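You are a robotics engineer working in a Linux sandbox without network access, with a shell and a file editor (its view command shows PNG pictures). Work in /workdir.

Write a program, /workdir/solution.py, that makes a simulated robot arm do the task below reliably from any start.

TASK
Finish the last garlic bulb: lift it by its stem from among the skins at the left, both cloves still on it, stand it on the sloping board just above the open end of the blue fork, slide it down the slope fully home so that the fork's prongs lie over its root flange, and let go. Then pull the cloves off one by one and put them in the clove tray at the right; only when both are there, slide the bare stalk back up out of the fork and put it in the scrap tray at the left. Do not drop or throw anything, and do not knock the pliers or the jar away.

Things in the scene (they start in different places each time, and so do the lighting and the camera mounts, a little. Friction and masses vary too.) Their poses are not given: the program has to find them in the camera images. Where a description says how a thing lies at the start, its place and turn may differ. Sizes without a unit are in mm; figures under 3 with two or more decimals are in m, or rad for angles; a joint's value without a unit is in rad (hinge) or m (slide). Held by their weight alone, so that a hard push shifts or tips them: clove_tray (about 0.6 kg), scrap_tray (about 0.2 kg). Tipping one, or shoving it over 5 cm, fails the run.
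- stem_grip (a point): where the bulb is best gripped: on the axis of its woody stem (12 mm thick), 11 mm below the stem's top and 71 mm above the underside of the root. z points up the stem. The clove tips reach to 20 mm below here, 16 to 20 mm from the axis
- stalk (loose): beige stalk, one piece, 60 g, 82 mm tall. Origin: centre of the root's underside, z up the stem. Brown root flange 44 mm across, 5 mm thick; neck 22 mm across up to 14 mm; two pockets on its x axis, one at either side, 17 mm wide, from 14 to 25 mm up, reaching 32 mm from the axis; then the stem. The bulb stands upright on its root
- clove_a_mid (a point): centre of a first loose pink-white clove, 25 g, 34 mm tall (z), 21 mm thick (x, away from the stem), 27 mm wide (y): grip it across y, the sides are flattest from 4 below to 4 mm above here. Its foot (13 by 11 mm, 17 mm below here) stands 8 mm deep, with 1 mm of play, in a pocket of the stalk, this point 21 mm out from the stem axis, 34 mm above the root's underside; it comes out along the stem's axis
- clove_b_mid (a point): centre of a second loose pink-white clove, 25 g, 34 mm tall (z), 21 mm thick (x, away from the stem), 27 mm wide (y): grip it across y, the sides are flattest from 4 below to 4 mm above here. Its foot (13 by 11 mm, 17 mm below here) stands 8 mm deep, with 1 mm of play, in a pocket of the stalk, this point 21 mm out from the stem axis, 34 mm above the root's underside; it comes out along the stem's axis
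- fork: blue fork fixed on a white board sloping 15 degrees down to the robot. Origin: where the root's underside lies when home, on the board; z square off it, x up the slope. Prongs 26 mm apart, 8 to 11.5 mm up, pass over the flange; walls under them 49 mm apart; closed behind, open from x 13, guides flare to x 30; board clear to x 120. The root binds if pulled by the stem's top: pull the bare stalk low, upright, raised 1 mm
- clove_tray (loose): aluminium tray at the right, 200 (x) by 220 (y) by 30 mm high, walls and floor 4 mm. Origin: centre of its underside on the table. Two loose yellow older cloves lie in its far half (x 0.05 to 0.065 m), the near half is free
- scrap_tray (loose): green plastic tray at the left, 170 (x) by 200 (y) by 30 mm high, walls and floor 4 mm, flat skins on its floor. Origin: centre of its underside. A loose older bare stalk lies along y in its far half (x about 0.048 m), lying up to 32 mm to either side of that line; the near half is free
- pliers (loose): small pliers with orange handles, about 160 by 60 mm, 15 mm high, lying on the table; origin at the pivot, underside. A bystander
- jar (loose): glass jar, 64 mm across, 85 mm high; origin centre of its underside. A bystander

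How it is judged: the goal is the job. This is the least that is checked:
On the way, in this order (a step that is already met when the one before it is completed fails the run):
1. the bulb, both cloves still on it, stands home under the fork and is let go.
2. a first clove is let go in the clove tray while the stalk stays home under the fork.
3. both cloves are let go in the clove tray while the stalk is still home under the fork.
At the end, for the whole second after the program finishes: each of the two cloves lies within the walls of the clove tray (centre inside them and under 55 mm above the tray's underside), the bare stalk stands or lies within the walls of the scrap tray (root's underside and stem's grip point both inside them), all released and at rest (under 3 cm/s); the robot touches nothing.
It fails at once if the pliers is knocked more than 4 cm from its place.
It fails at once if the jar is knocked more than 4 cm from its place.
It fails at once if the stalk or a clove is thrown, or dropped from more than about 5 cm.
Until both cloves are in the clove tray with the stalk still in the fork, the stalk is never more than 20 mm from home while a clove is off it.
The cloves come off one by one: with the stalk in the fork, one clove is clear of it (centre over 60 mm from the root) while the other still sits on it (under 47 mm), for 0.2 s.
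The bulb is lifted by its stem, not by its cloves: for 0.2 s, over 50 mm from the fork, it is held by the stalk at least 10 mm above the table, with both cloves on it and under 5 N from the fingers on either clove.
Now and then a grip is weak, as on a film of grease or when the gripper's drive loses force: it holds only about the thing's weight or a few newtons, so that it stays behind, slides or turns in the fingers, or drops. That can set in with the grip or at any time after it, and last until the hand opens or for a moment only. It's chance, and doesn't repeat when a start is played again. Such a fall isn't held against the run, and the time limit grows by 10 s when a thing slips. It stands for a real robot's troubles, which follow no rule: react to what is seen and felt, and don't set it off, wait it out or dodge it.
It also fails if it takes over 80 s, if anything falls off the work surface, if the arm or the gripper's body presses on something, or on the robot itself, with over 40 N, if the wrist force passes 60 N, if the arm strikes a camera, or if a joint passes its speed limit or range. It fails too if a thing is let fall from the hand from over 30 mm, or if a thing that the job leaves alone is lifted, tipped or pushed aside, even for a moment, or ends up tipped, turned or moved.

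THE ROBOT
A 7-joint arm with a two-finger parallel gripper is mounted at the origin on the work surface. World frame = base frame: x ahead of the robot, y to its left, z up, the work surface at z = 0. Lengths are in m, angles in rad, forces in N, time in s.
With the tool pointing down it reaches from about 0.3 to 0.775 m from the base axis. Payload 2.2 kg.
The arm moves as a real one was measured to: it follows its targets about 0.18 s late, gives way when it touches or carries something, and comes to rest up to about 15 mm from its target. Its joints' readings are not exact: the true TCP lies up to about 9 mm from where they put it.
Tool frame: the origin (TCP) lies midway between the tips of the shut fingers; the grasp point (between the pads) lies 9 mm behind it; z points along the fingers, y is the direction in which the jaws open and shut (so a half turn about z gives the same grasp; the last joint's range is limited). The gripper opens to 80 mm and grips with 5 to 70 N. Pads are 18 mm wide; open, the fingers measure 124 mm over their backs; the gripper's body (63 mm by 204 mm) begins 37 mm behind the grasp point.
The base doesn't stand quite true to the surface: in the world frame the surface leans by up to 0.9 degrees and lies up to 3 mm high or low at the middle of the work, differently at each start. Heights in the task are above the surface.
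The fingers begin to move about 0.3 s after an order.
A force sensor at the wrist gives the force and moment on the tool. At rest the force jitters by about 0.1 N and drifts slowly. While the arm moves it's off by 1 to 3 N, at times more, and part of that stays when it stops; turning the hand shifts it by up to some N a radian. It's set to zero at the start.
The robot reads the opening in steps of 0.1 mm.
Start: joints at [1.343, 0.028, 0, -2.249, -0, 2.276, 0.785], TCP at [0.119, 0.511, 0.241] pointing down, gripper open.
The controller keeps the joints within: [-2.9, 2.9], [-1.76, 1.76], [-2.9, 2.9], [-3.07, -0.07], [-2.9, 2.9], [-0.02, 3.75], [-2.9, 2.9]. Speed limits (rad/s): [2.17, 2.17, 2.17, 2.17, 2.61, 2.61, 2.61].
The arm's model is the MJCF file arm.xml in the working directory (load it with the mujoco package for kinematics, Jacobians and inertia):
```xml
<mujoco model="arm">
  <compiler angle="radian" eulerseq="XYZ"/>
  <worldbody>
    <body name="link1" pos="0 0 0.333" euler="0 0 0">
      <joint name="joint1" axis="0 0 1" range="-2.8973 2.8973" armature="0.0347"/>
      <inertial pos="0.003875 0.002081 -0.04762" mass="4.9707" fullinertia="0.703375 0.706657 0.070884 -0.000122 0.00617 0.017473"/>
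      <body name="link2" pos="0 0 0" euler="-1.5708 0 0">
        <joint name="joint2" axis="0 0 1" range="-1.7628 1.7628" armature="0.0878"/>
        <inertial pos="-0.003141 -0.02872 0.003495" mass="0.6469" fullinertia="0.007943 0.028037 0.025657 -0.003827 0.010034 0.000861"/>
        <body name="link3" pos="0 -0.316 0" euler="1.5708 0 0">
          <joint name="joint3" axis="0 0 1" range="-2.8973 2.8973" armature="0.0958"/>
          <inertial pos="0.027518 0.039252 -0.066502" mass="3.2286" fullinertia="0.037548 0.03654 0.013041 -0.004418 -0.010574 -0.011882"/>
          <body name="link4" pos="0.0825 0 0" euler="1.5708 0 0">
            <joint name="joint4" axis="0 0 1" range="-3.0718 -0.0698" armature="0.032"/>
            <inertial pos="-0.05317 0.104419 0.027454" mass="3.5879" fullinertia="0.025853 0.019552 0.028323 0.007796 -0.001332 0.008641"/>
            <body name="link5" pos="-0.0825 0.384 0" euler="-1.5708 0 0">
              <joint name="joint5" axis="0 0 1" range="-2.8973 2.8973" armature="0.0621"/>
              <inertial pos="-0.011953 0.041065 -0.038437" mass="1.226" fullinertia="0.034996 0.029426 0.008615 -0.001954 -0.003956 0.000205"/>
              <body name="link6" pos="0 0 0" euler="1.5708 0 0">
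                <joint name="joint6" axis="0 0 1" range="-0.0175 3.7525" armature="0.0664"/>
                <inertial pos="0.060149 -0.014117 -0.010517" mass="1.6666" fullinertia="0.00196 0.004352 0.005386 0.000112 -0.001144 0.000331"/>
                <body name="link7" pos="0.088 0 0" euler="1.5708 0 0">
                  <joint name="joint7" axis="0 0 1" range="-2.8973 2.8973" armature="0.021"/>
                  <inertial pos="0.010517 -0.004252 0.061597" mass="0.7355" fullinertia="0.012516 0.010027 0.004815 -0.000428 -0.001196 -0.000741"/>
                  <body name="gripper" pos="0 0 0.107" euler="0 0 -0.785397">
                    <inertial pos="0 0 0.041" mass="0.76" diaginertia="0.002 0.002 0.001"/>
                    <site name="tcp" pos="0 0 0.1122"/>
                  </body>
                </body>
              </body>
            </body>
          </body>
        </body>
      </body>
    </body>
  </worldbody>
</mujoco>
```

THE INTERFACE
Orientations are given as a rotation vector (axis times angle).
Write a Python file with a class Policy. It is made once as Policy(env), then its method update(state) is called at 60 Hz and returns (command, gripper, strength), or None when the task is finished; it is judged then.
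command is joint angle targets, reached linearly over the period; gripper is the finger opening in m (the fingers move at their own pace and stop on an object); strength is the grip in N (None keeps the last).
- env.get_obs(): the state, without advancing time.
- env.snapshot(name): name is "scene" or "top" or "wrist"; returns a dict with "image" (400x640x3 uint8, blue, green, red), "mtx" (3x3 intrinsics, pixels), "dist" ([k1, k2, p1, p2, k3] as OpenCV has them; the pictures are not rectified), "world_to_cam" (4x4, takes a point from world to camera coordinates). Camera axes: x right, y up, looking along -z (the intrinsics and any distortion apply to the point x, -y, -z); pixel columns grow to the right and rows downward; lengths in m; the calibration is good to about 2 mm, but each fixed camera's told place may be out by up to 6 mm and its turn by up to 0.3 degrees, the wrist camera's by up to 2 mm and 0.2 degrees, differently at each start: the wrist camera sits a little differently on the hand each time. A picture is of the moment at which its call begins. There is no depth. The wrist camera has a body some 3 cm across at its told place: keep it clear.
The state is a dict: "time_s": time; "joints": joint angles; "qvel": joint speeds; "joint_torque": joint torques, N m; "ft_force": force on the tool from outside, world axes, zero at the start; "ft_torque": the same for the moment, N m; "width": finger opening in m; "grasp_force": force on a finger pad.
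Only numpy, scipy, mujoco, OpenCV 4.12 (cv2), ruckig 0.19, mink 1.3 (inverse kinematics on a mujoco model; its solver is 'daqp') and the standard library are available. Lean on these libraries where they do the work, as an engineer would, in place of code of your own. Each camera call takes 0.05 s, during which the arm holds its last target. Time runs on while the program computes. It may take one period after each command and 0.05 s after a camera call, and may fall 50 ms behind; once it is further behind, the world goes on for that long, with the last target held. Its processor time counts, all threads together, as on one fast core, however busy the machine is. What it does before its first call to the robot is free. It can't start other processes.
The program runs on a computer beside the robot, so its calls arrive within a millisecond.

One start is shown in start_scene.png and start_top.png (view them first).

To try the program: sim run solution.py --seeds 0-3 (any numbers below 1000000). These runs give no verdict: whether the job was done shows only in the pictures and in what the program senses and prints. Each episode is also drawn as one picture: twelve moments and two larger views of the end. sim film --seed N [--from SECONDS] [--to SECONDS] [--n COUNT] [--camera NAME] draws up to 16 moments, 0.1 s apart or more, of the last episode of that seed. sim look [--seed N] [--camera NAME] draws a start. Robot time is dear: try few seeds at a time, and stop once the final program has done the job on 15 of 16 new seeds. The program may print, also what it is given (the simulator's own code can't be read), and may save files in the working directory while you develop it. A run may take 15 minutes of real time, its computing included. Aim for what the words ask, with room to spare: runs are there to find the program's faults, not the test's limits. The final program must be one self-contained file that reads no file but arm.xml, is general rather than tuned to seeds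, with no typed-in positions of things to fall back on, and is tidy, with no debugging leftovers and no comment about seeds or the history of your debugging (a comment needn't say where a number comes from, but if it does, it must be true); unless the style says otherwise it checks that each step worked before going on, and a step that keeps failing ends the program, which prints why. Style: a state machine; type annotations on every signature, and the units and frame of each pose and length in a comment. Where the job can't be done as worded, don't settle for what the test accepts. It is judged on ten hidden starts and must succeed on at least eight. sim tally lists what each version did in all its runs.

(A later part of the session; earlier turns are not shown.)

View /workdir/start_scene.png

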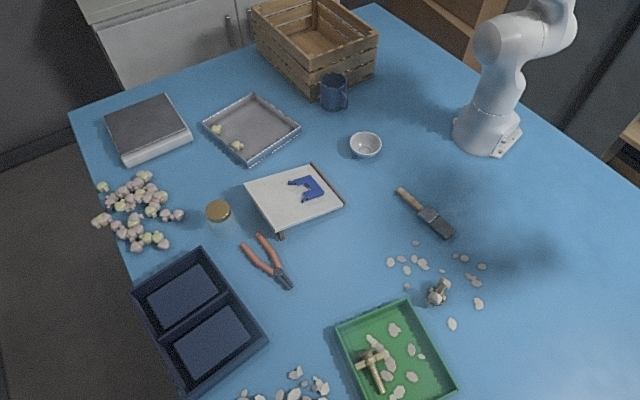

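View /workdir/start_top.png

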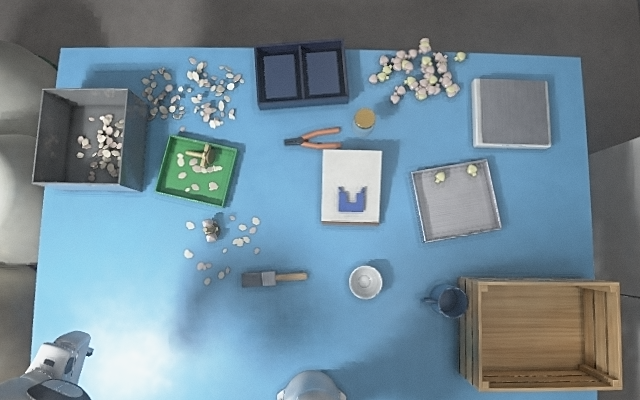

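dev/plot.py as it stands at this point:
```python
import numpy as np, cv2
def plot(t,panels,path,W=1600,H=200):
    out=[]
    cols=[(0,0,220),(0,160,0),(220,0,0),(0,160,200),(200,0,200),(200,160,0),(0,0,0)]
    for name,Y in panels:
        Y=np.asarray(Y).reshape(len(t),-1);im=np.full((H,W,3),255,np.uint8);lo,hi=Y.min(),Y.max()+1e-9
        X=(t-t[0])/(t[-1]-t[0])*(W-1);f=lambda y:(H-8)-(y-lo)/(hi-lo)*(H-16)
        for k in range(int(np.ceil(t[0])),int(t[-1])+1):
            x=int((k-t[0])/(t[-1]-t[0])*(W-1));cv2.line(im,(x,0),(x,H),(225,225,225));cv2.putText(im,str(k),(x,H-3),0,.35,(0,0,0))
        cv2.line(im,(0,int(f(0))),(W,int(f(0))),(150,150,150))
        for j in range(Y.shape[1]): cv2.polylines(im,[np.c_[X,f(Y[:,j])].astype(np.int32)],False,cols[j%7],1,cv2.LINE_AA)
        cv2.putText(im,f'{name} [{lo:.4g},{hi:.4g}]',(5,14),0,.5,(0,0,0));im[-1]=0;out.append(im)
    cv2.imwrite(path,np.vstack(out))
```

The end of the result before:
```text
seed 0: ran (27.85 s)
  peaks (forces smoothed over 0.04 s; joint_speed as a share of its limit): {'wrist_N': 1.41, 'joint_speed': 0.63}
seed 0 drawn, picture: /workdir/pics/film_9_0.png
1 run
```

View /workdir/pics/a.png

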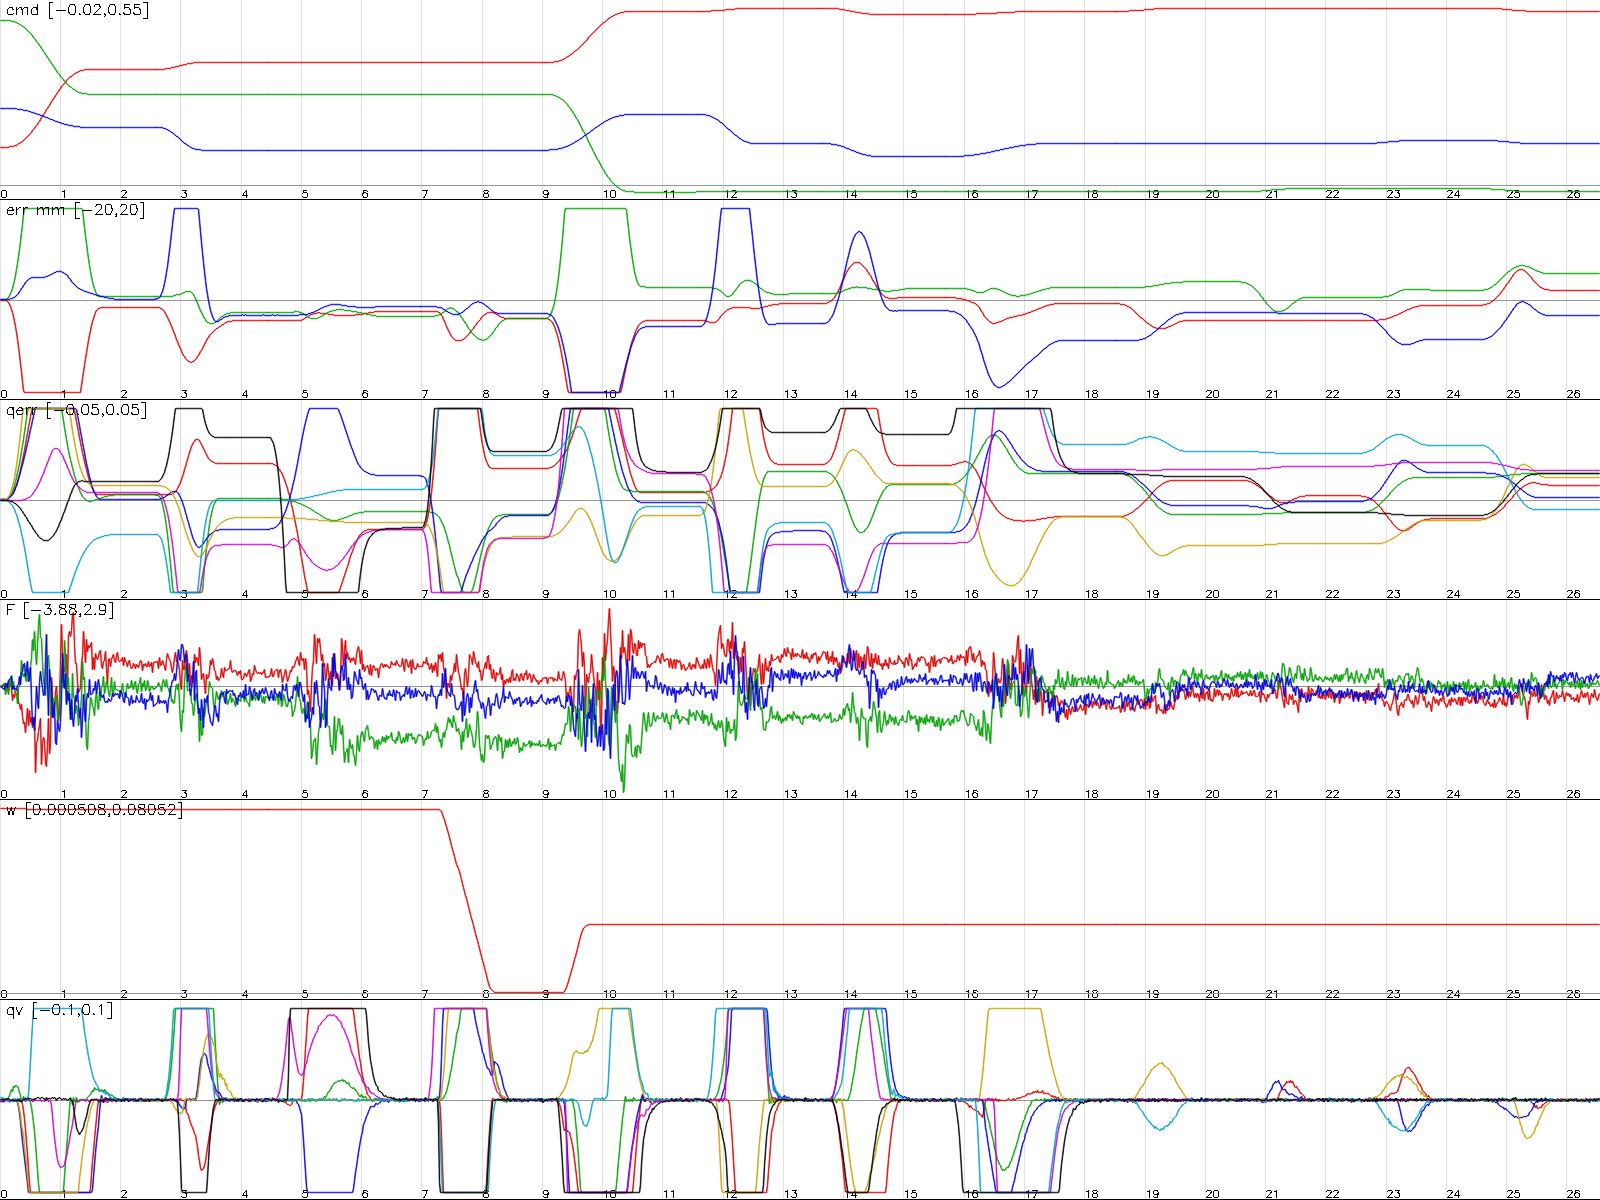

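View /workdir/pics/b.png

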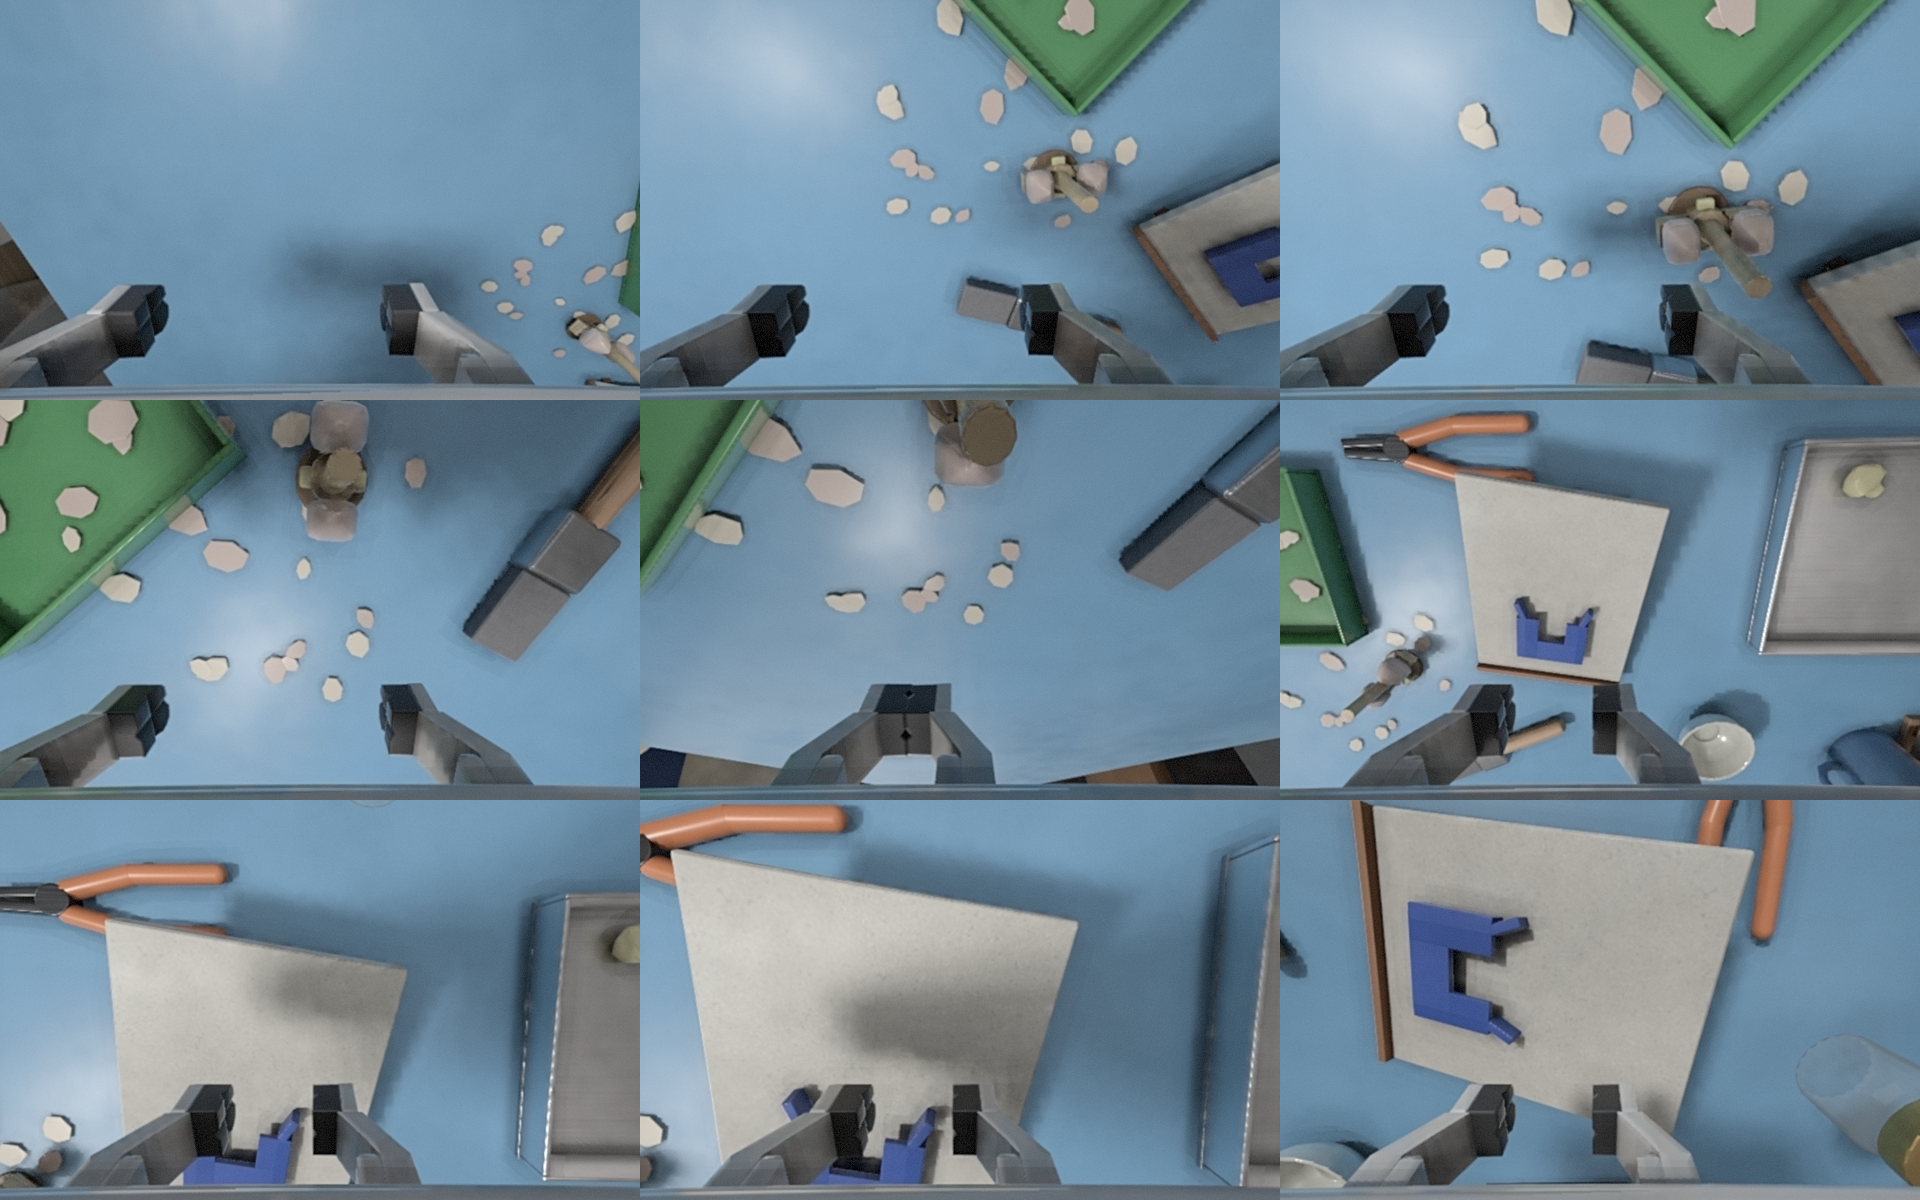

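```bash
cd /workdir; cat > dev/an2.py <<'E'
import pickle,numpy as np,cv2,mujoco
from plot import plot
np.set_printoptions(precision=3,suppress=True,linewidth=200)
log,shots=pickle.load(open('data/p1.pkl','rb'))
m=mujoco.MjModel.from_xml_path('arm.xml');d=mujoco.MjData(m)
t=np.array([l[0]['time_s'] for l in log]);q=np.array([l[0]['joints'] for l in log]);c=np.array([l[1] for l in log]);v=np.array([l[0]['qvel'] for l in log]);tau=np.array([l[0]['joint_torque'] for l in log])
a=np.gradient(v,t,axis=0)
G=[];J=[];ID=[]
for i in range(len(t)):
    d.qpos[:]=q[i];d.qvel[:]=0;mujoco.mj_forward(m,d);G.append(d.qfrc_bias.copy())
    jp=np.zeros((3,7));jr=jp.copy();mujoco.mj_jacSite(m,d,jp,jr,0);J.append(np.vstack([jp,jr]))
    d.qvel[:]=v[i];d.qacc[:]=a[i];mujoco.mj_inverse(m,d);ID.append(d.qfrc_inverse-G[-1])
G=np.array(G);J=np.array(J);ID=np.array(ID)
plot(t,[(f'j{j}',np.c_[tau[:,j]-G[:,j],ID[:,j],np.clip(40*(c-q)[:,j],-3,3)]) for j in range(7)],'pics/a.png',H=170)
for delay in (0,.017,.033,.05,.066,.083,.1):
    cd=np.stack([np.interp(t-delay,t+1/60,c[:,j]) for j in range(7)],1);e=cd-q
    A=[];b=[]
    for i in range(len(t)):
        Jp,Jr=J[i,:3],J[i,3:]
        row=np.c_[np.diag(e[i]),-np.diag(v[i]),-np.diag(np.sign(v[i])),np.eye(7),Jp.T@Jp@e[i],Jr.T@Jr@e[i],-Jp.T@Jp@v[i],-Jr.T@Jr@v[i]]
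        ok=abs(v[i])>0.02
        A.append(row[ok]);b.append(ID[i][ok])
    A=np.vstack(A);b=np.concatenate(b)
    k=A[:,28].copy();A2=np.delete(A,28,1)
    x=np.linalg.lstsq(A,b,rcond=None)[0]
    print(delay,np.std(A@x-b));print(x[:28].reshape(4,7),x[28:])
z=lambda im,x,y,w,h,k:cv2.resize(im[y:y+h,x:x+w],None,fx=k,fy=k,interpolation=cv2.INTER_CUBIC)
cv2.imwrite('pics/b.png',np.vstack([np.hstack([z(shots[2]['image'],360,160,160,160,5),z(shots[3]['image'],255,0,160,160,5)]),np.hstack([z(shots[8]['image'],110,90,160,160,5),z(shots[4]['image'],190,240,160,160,5)])]))
E
python dev/an2.py
```

View /workdir/pics/a.png

View /workdir/pics/b.png

```text
0 0.18583461536545748
[[23.168 23.409 21.417  4.359  5.382 11.823  0.63 ]
 [ 3.222  3.446  3.697  0.951  0.771  1.841  0.05 ]
 [ 0.593  0.892  0.375  0.533  0.13   0.181  0.07 ]
 [ 0.164  0.795  0.135 -0.498 -0.014 -0.118 -0.003]] [222.465   2.556  35.12    0.537]
0.017 0.17360842687443
[[27.263 25.52  28.029  6.95   7.651 14.926  0.513]
 [ 3.638  4.04   4.41   1.71   0.962  2.06   0.02 ]
 [ 0.627  0.926  0.477  0.601  0.209  0.262  0.107]
 [ 0.18   0.928  0.124 -0.566 -0.007 -0.126 -0.01 ]] [253.405   4.742  35.761   0.875]
0.033 0.1620945801228662
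[[32.327 28.138 35.964 10.338 11.922 19.031  0.986]
 [ 4.106  4.756  5.141  2.604  1.318  2.309  0.071]
 [ 0.665  0.963  0.601  0.672  0.34   0.375  0.177]
 [ 0.2    1.082  0.106 -0.643  0.002 -0.133 -0.02 ]] [285.997   7.986  35.687   1.321]
0.05 0.15325511058934219
[[39.233 31.812 45.32  14.931 21.91  25.26   3.431]
 [ 4.657  5.704  5.79   3.704  2.123  2.626  0.345]
 [ 0.71   1.009  0.753  0.752  0.606  0.555  0.327]
 [ 0.228  1.283  0.082 -0.741  0.01  -0.136 -0.031]] [323.79   13.111  34.618   1.929]
0.066 0.1579401935812385
[[46.889 36.421 52.683 19.627 42.149 33.279  9.37 ]
 [ 5.115  6.763  5.982  4.733  3.608  2.943  0.932]
 [ 0.751  1.059  0.882  0.825  1.081  0.783  0.572]
 [ 0.263  1.504  0.065 -0.846  0.003 -0.13  -0.036]] [361.655  19.21   32.555   2.509]
0.083 0.19927323518738602
[[54.905 43.77  57.199 22.807 65.474 43.527 16.783]
 [ 5.33   8.065  5.634  5.423  4.715  3.216  1.491]
 [ 0.8    1.142  0.965  0.903  1.593  1.028  0.802]
 [ 0.313  1.757  0.084 -0.951 -0.016 -0.109 -0.03 ]] [407.446  23.112  29.77    2.601]
0.1 0.27655869408131417
[[59.383 54.646 58.204 21.682 16.6   52.126 13.247]
 [ 4.943  9.414  4.772  5.364  0.547  3.174  1.01 ]
 [ 0.852  1.279  0.968  0.997  0.649  1.138  0.645]
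 [ 0.368  2.005  0.16  -1.027  0.08  -0.079 -0.034]] [464.198  19.274  27.072   1.779]
```

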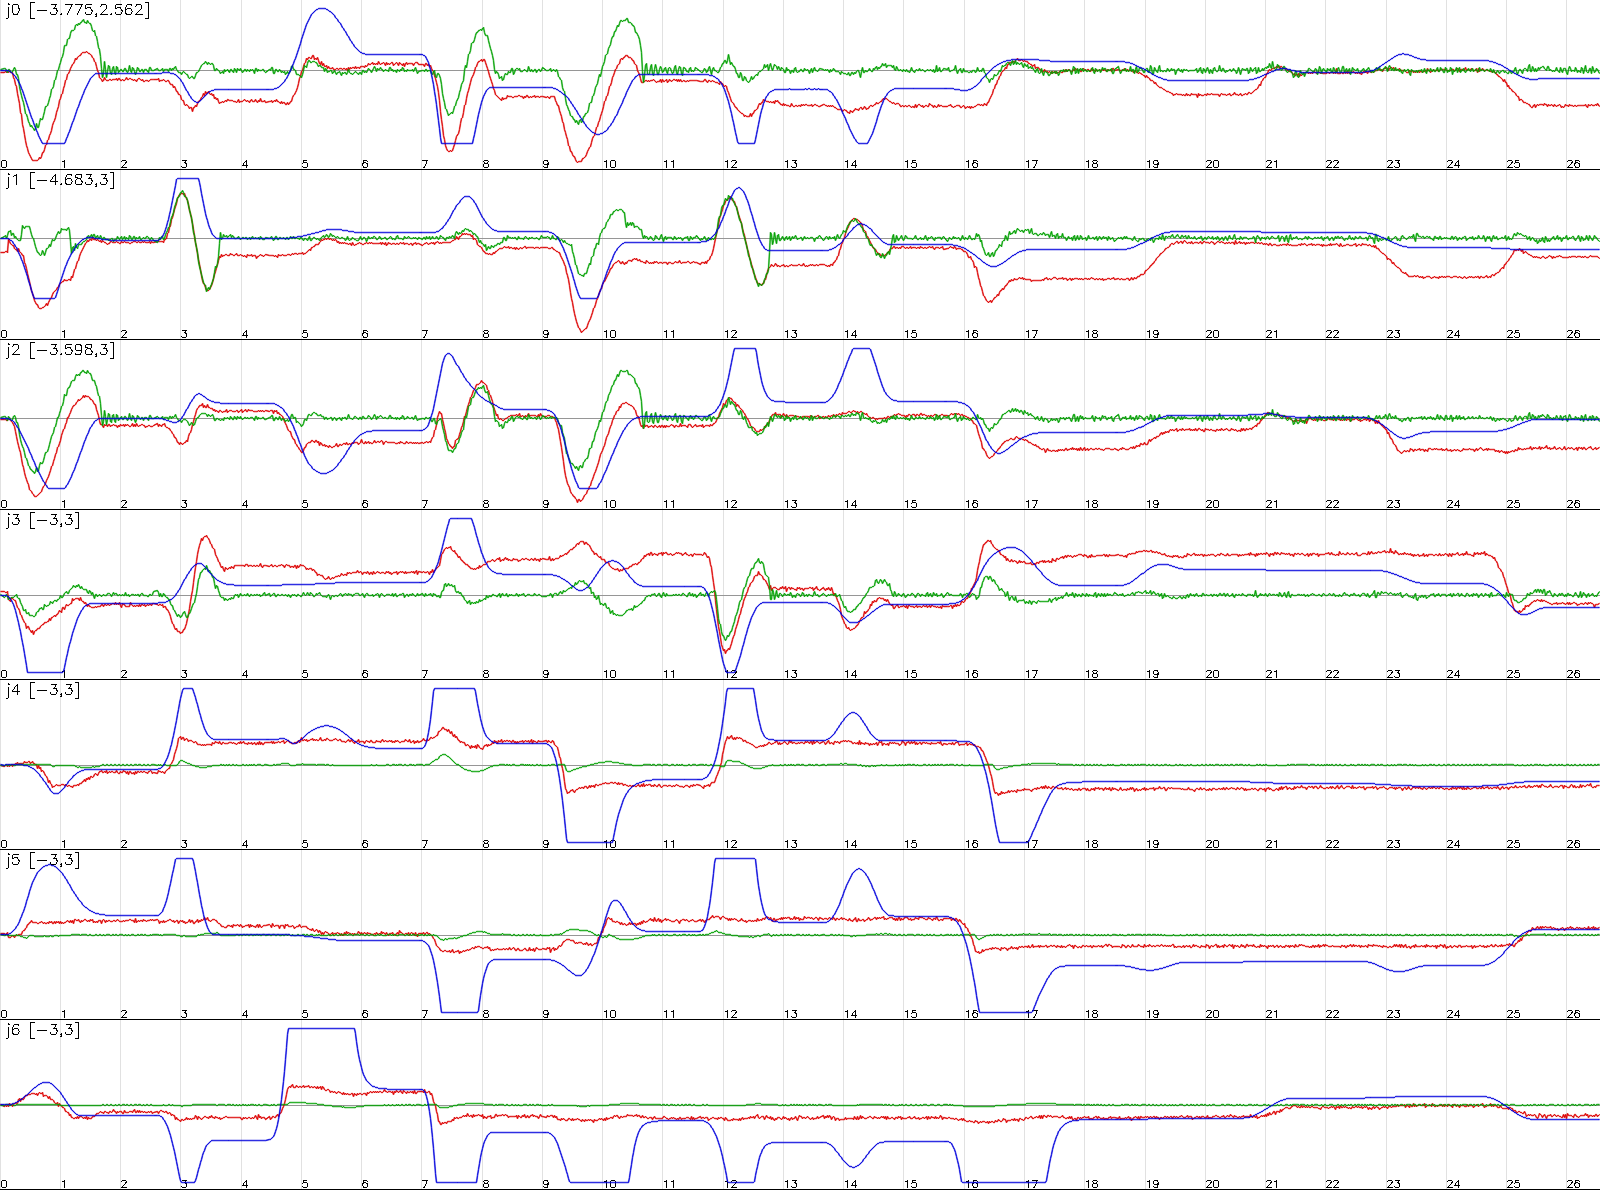

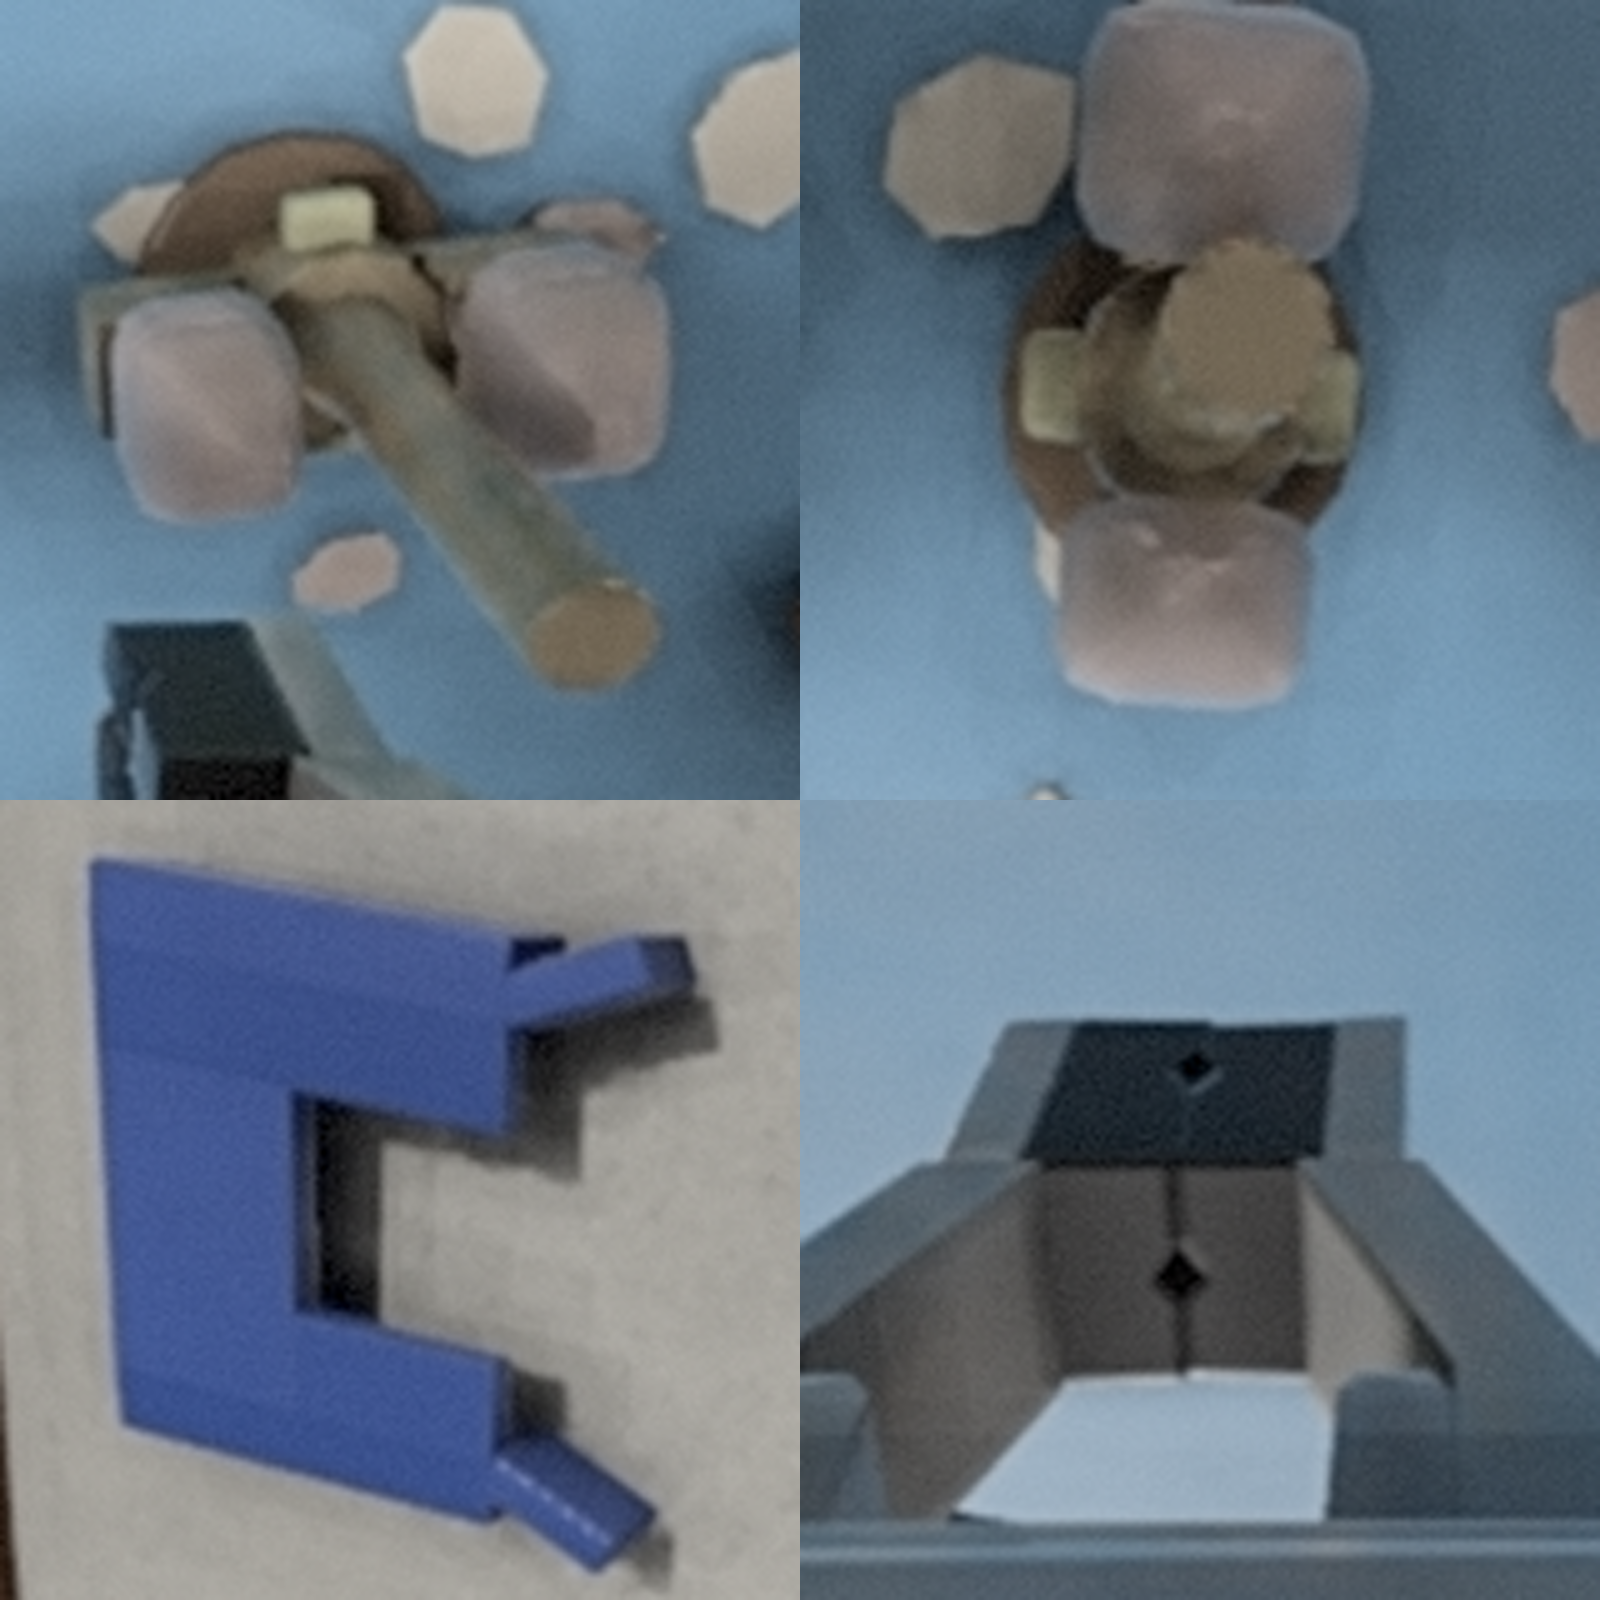

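```bash
cd /workdir; cat > dev/armsim.py <<'E'
import pickle,numpy as np,mujoco
class Sim:
    Kq=np.array([40,30,50,25,35,25,10.]);Dq=np.array([4,6,5,5,3,2,1.])
    def __init__(s,q,fr=(.7,1.,.75,.85,.85,.55,.5),bias=(.23,1.,.08,-.7,0,-.1,-.03),delay=.04,kx=400):
        s.m=mujoco.MjModel.from_xml_path('arm.xml');s.m.opt.timestep=1/600;s.m.opt.gravity[:]=0;s.m.opt.integrator=mujoco.mjtIntegrator.mjINT_IMPLICITFAST
        s.m.dof_frictionloss[:]=fr;s.m.dof_solimp[:,:2]=.999;s.m.dof_solref[:,0]=.004;s.m.dof_damping[:]=s.Dq
        s.d=mujoco.MjData(s.m);s.d.qpos[:]=q;s.bias=np.array(bias);s.buf=[np.array(q)]*int(round(delay*600));s.last=np.array(q)
        s.Kx=np.array([kx]*3+[15]*3);s.Dx=np.array([37]*3+[2]*3);s.J=np.zeros((6,7));mujoco.mj_forward(s.m,s.d)
    def step(s,c):
        for k in range(10):
            s.buf.append(s.last+(c-s.last)*(k+1)/10);e=s.buf.pop(0)-s.d.qpos
            mujoco.mj_jacSite(s.m,s.d,s.J[:3],s.J[3:],0);J=s.J
            s.d.qfrc_applied[:]=s.Kq*e+J.T@(s.Kx*(J@e)-s.Dx*(J@s.d.qvel))-s.bias+s.d.qfrc_bias
            mujoco.mj_step(s.m,s.d)
        s.last=np.array(c)
if __name__=='__main__':
    from scipy.optimize import least_squares
    np.set_printoptions(precision=3,suppress=True,linewidth=200)
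    log,_=pickle.load(open('data/p1.pkl','rb'))
    t=np.array([l[0]['time_s'] for l in log]);q=np.array([l[0]['joints'] for l in log]);c=np.array([l[1] for l in log])
    def res(x,delay):
        s=Sim(q[0],x[:7],x[7:14],delay,x[14]*100);out=[]
        for i in range(len(t)-1):
            out.append(s.d.qpos-q[i])
            for _ in range(int(round((t[i+1]-t[i])*60))): s.step(c[i])
        return np.ravel(out)
    x=np.r_[.7,1.,.75,.85,.85,.55,.5,.23,1.,.08,-.7,0,-.1,-.03,4]
    for dl in (.03,.04,.05,.06,.07): print(dl,np.std(res(x,dl)))
    r=least_squares(res,x,args=(.055,),diff_step=1e-2,max_nfev=6);print(r.x,np.std(r.fun.reshape(-1,7),0))
E
python dev/armsim.py
cat > dev/an3.py <<'E'
import pickle,numpy as np,cv2
log,shots=pickle.load(open('data/p1.pkl','rb'))
rows=[]
for i in (2,3,5):
    im=shots[i]['image'];L=np.log(cv2.GaussianBlur(im.astype(np.float32),(0,0),.8)+8)
    g=lambda a,k:cv2.applyColorMap(np.clip(128+a*k,0,255).astype(np.uint8),cv2.COLORMAP_TURBO)
    rows.append(np.hstack([im,g(L[...,2]-L[...,1],500),g(L[...,1]-L[...,0],350)]))
cv2.imwrite('pics/a.png',np.vstack(rows))
E
python dev/an3.py
```

View /workdir/pics/a.png

```text
0.03 0.010545555652274009
0.04 0.009238189485034843
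0.05 0.008211069652228566
0.06 0.0075802237492945445
0.07 0.007447782685626913
[ 0.785  1.045  0.83   0.881  0.918  0.624  0.587 -0.4   -1.286 -0.276  0.627  0.     0.145  0.082  3.34 ] [0.003 0.001 0.002 0.001 0.003 0.003 0.004]
```

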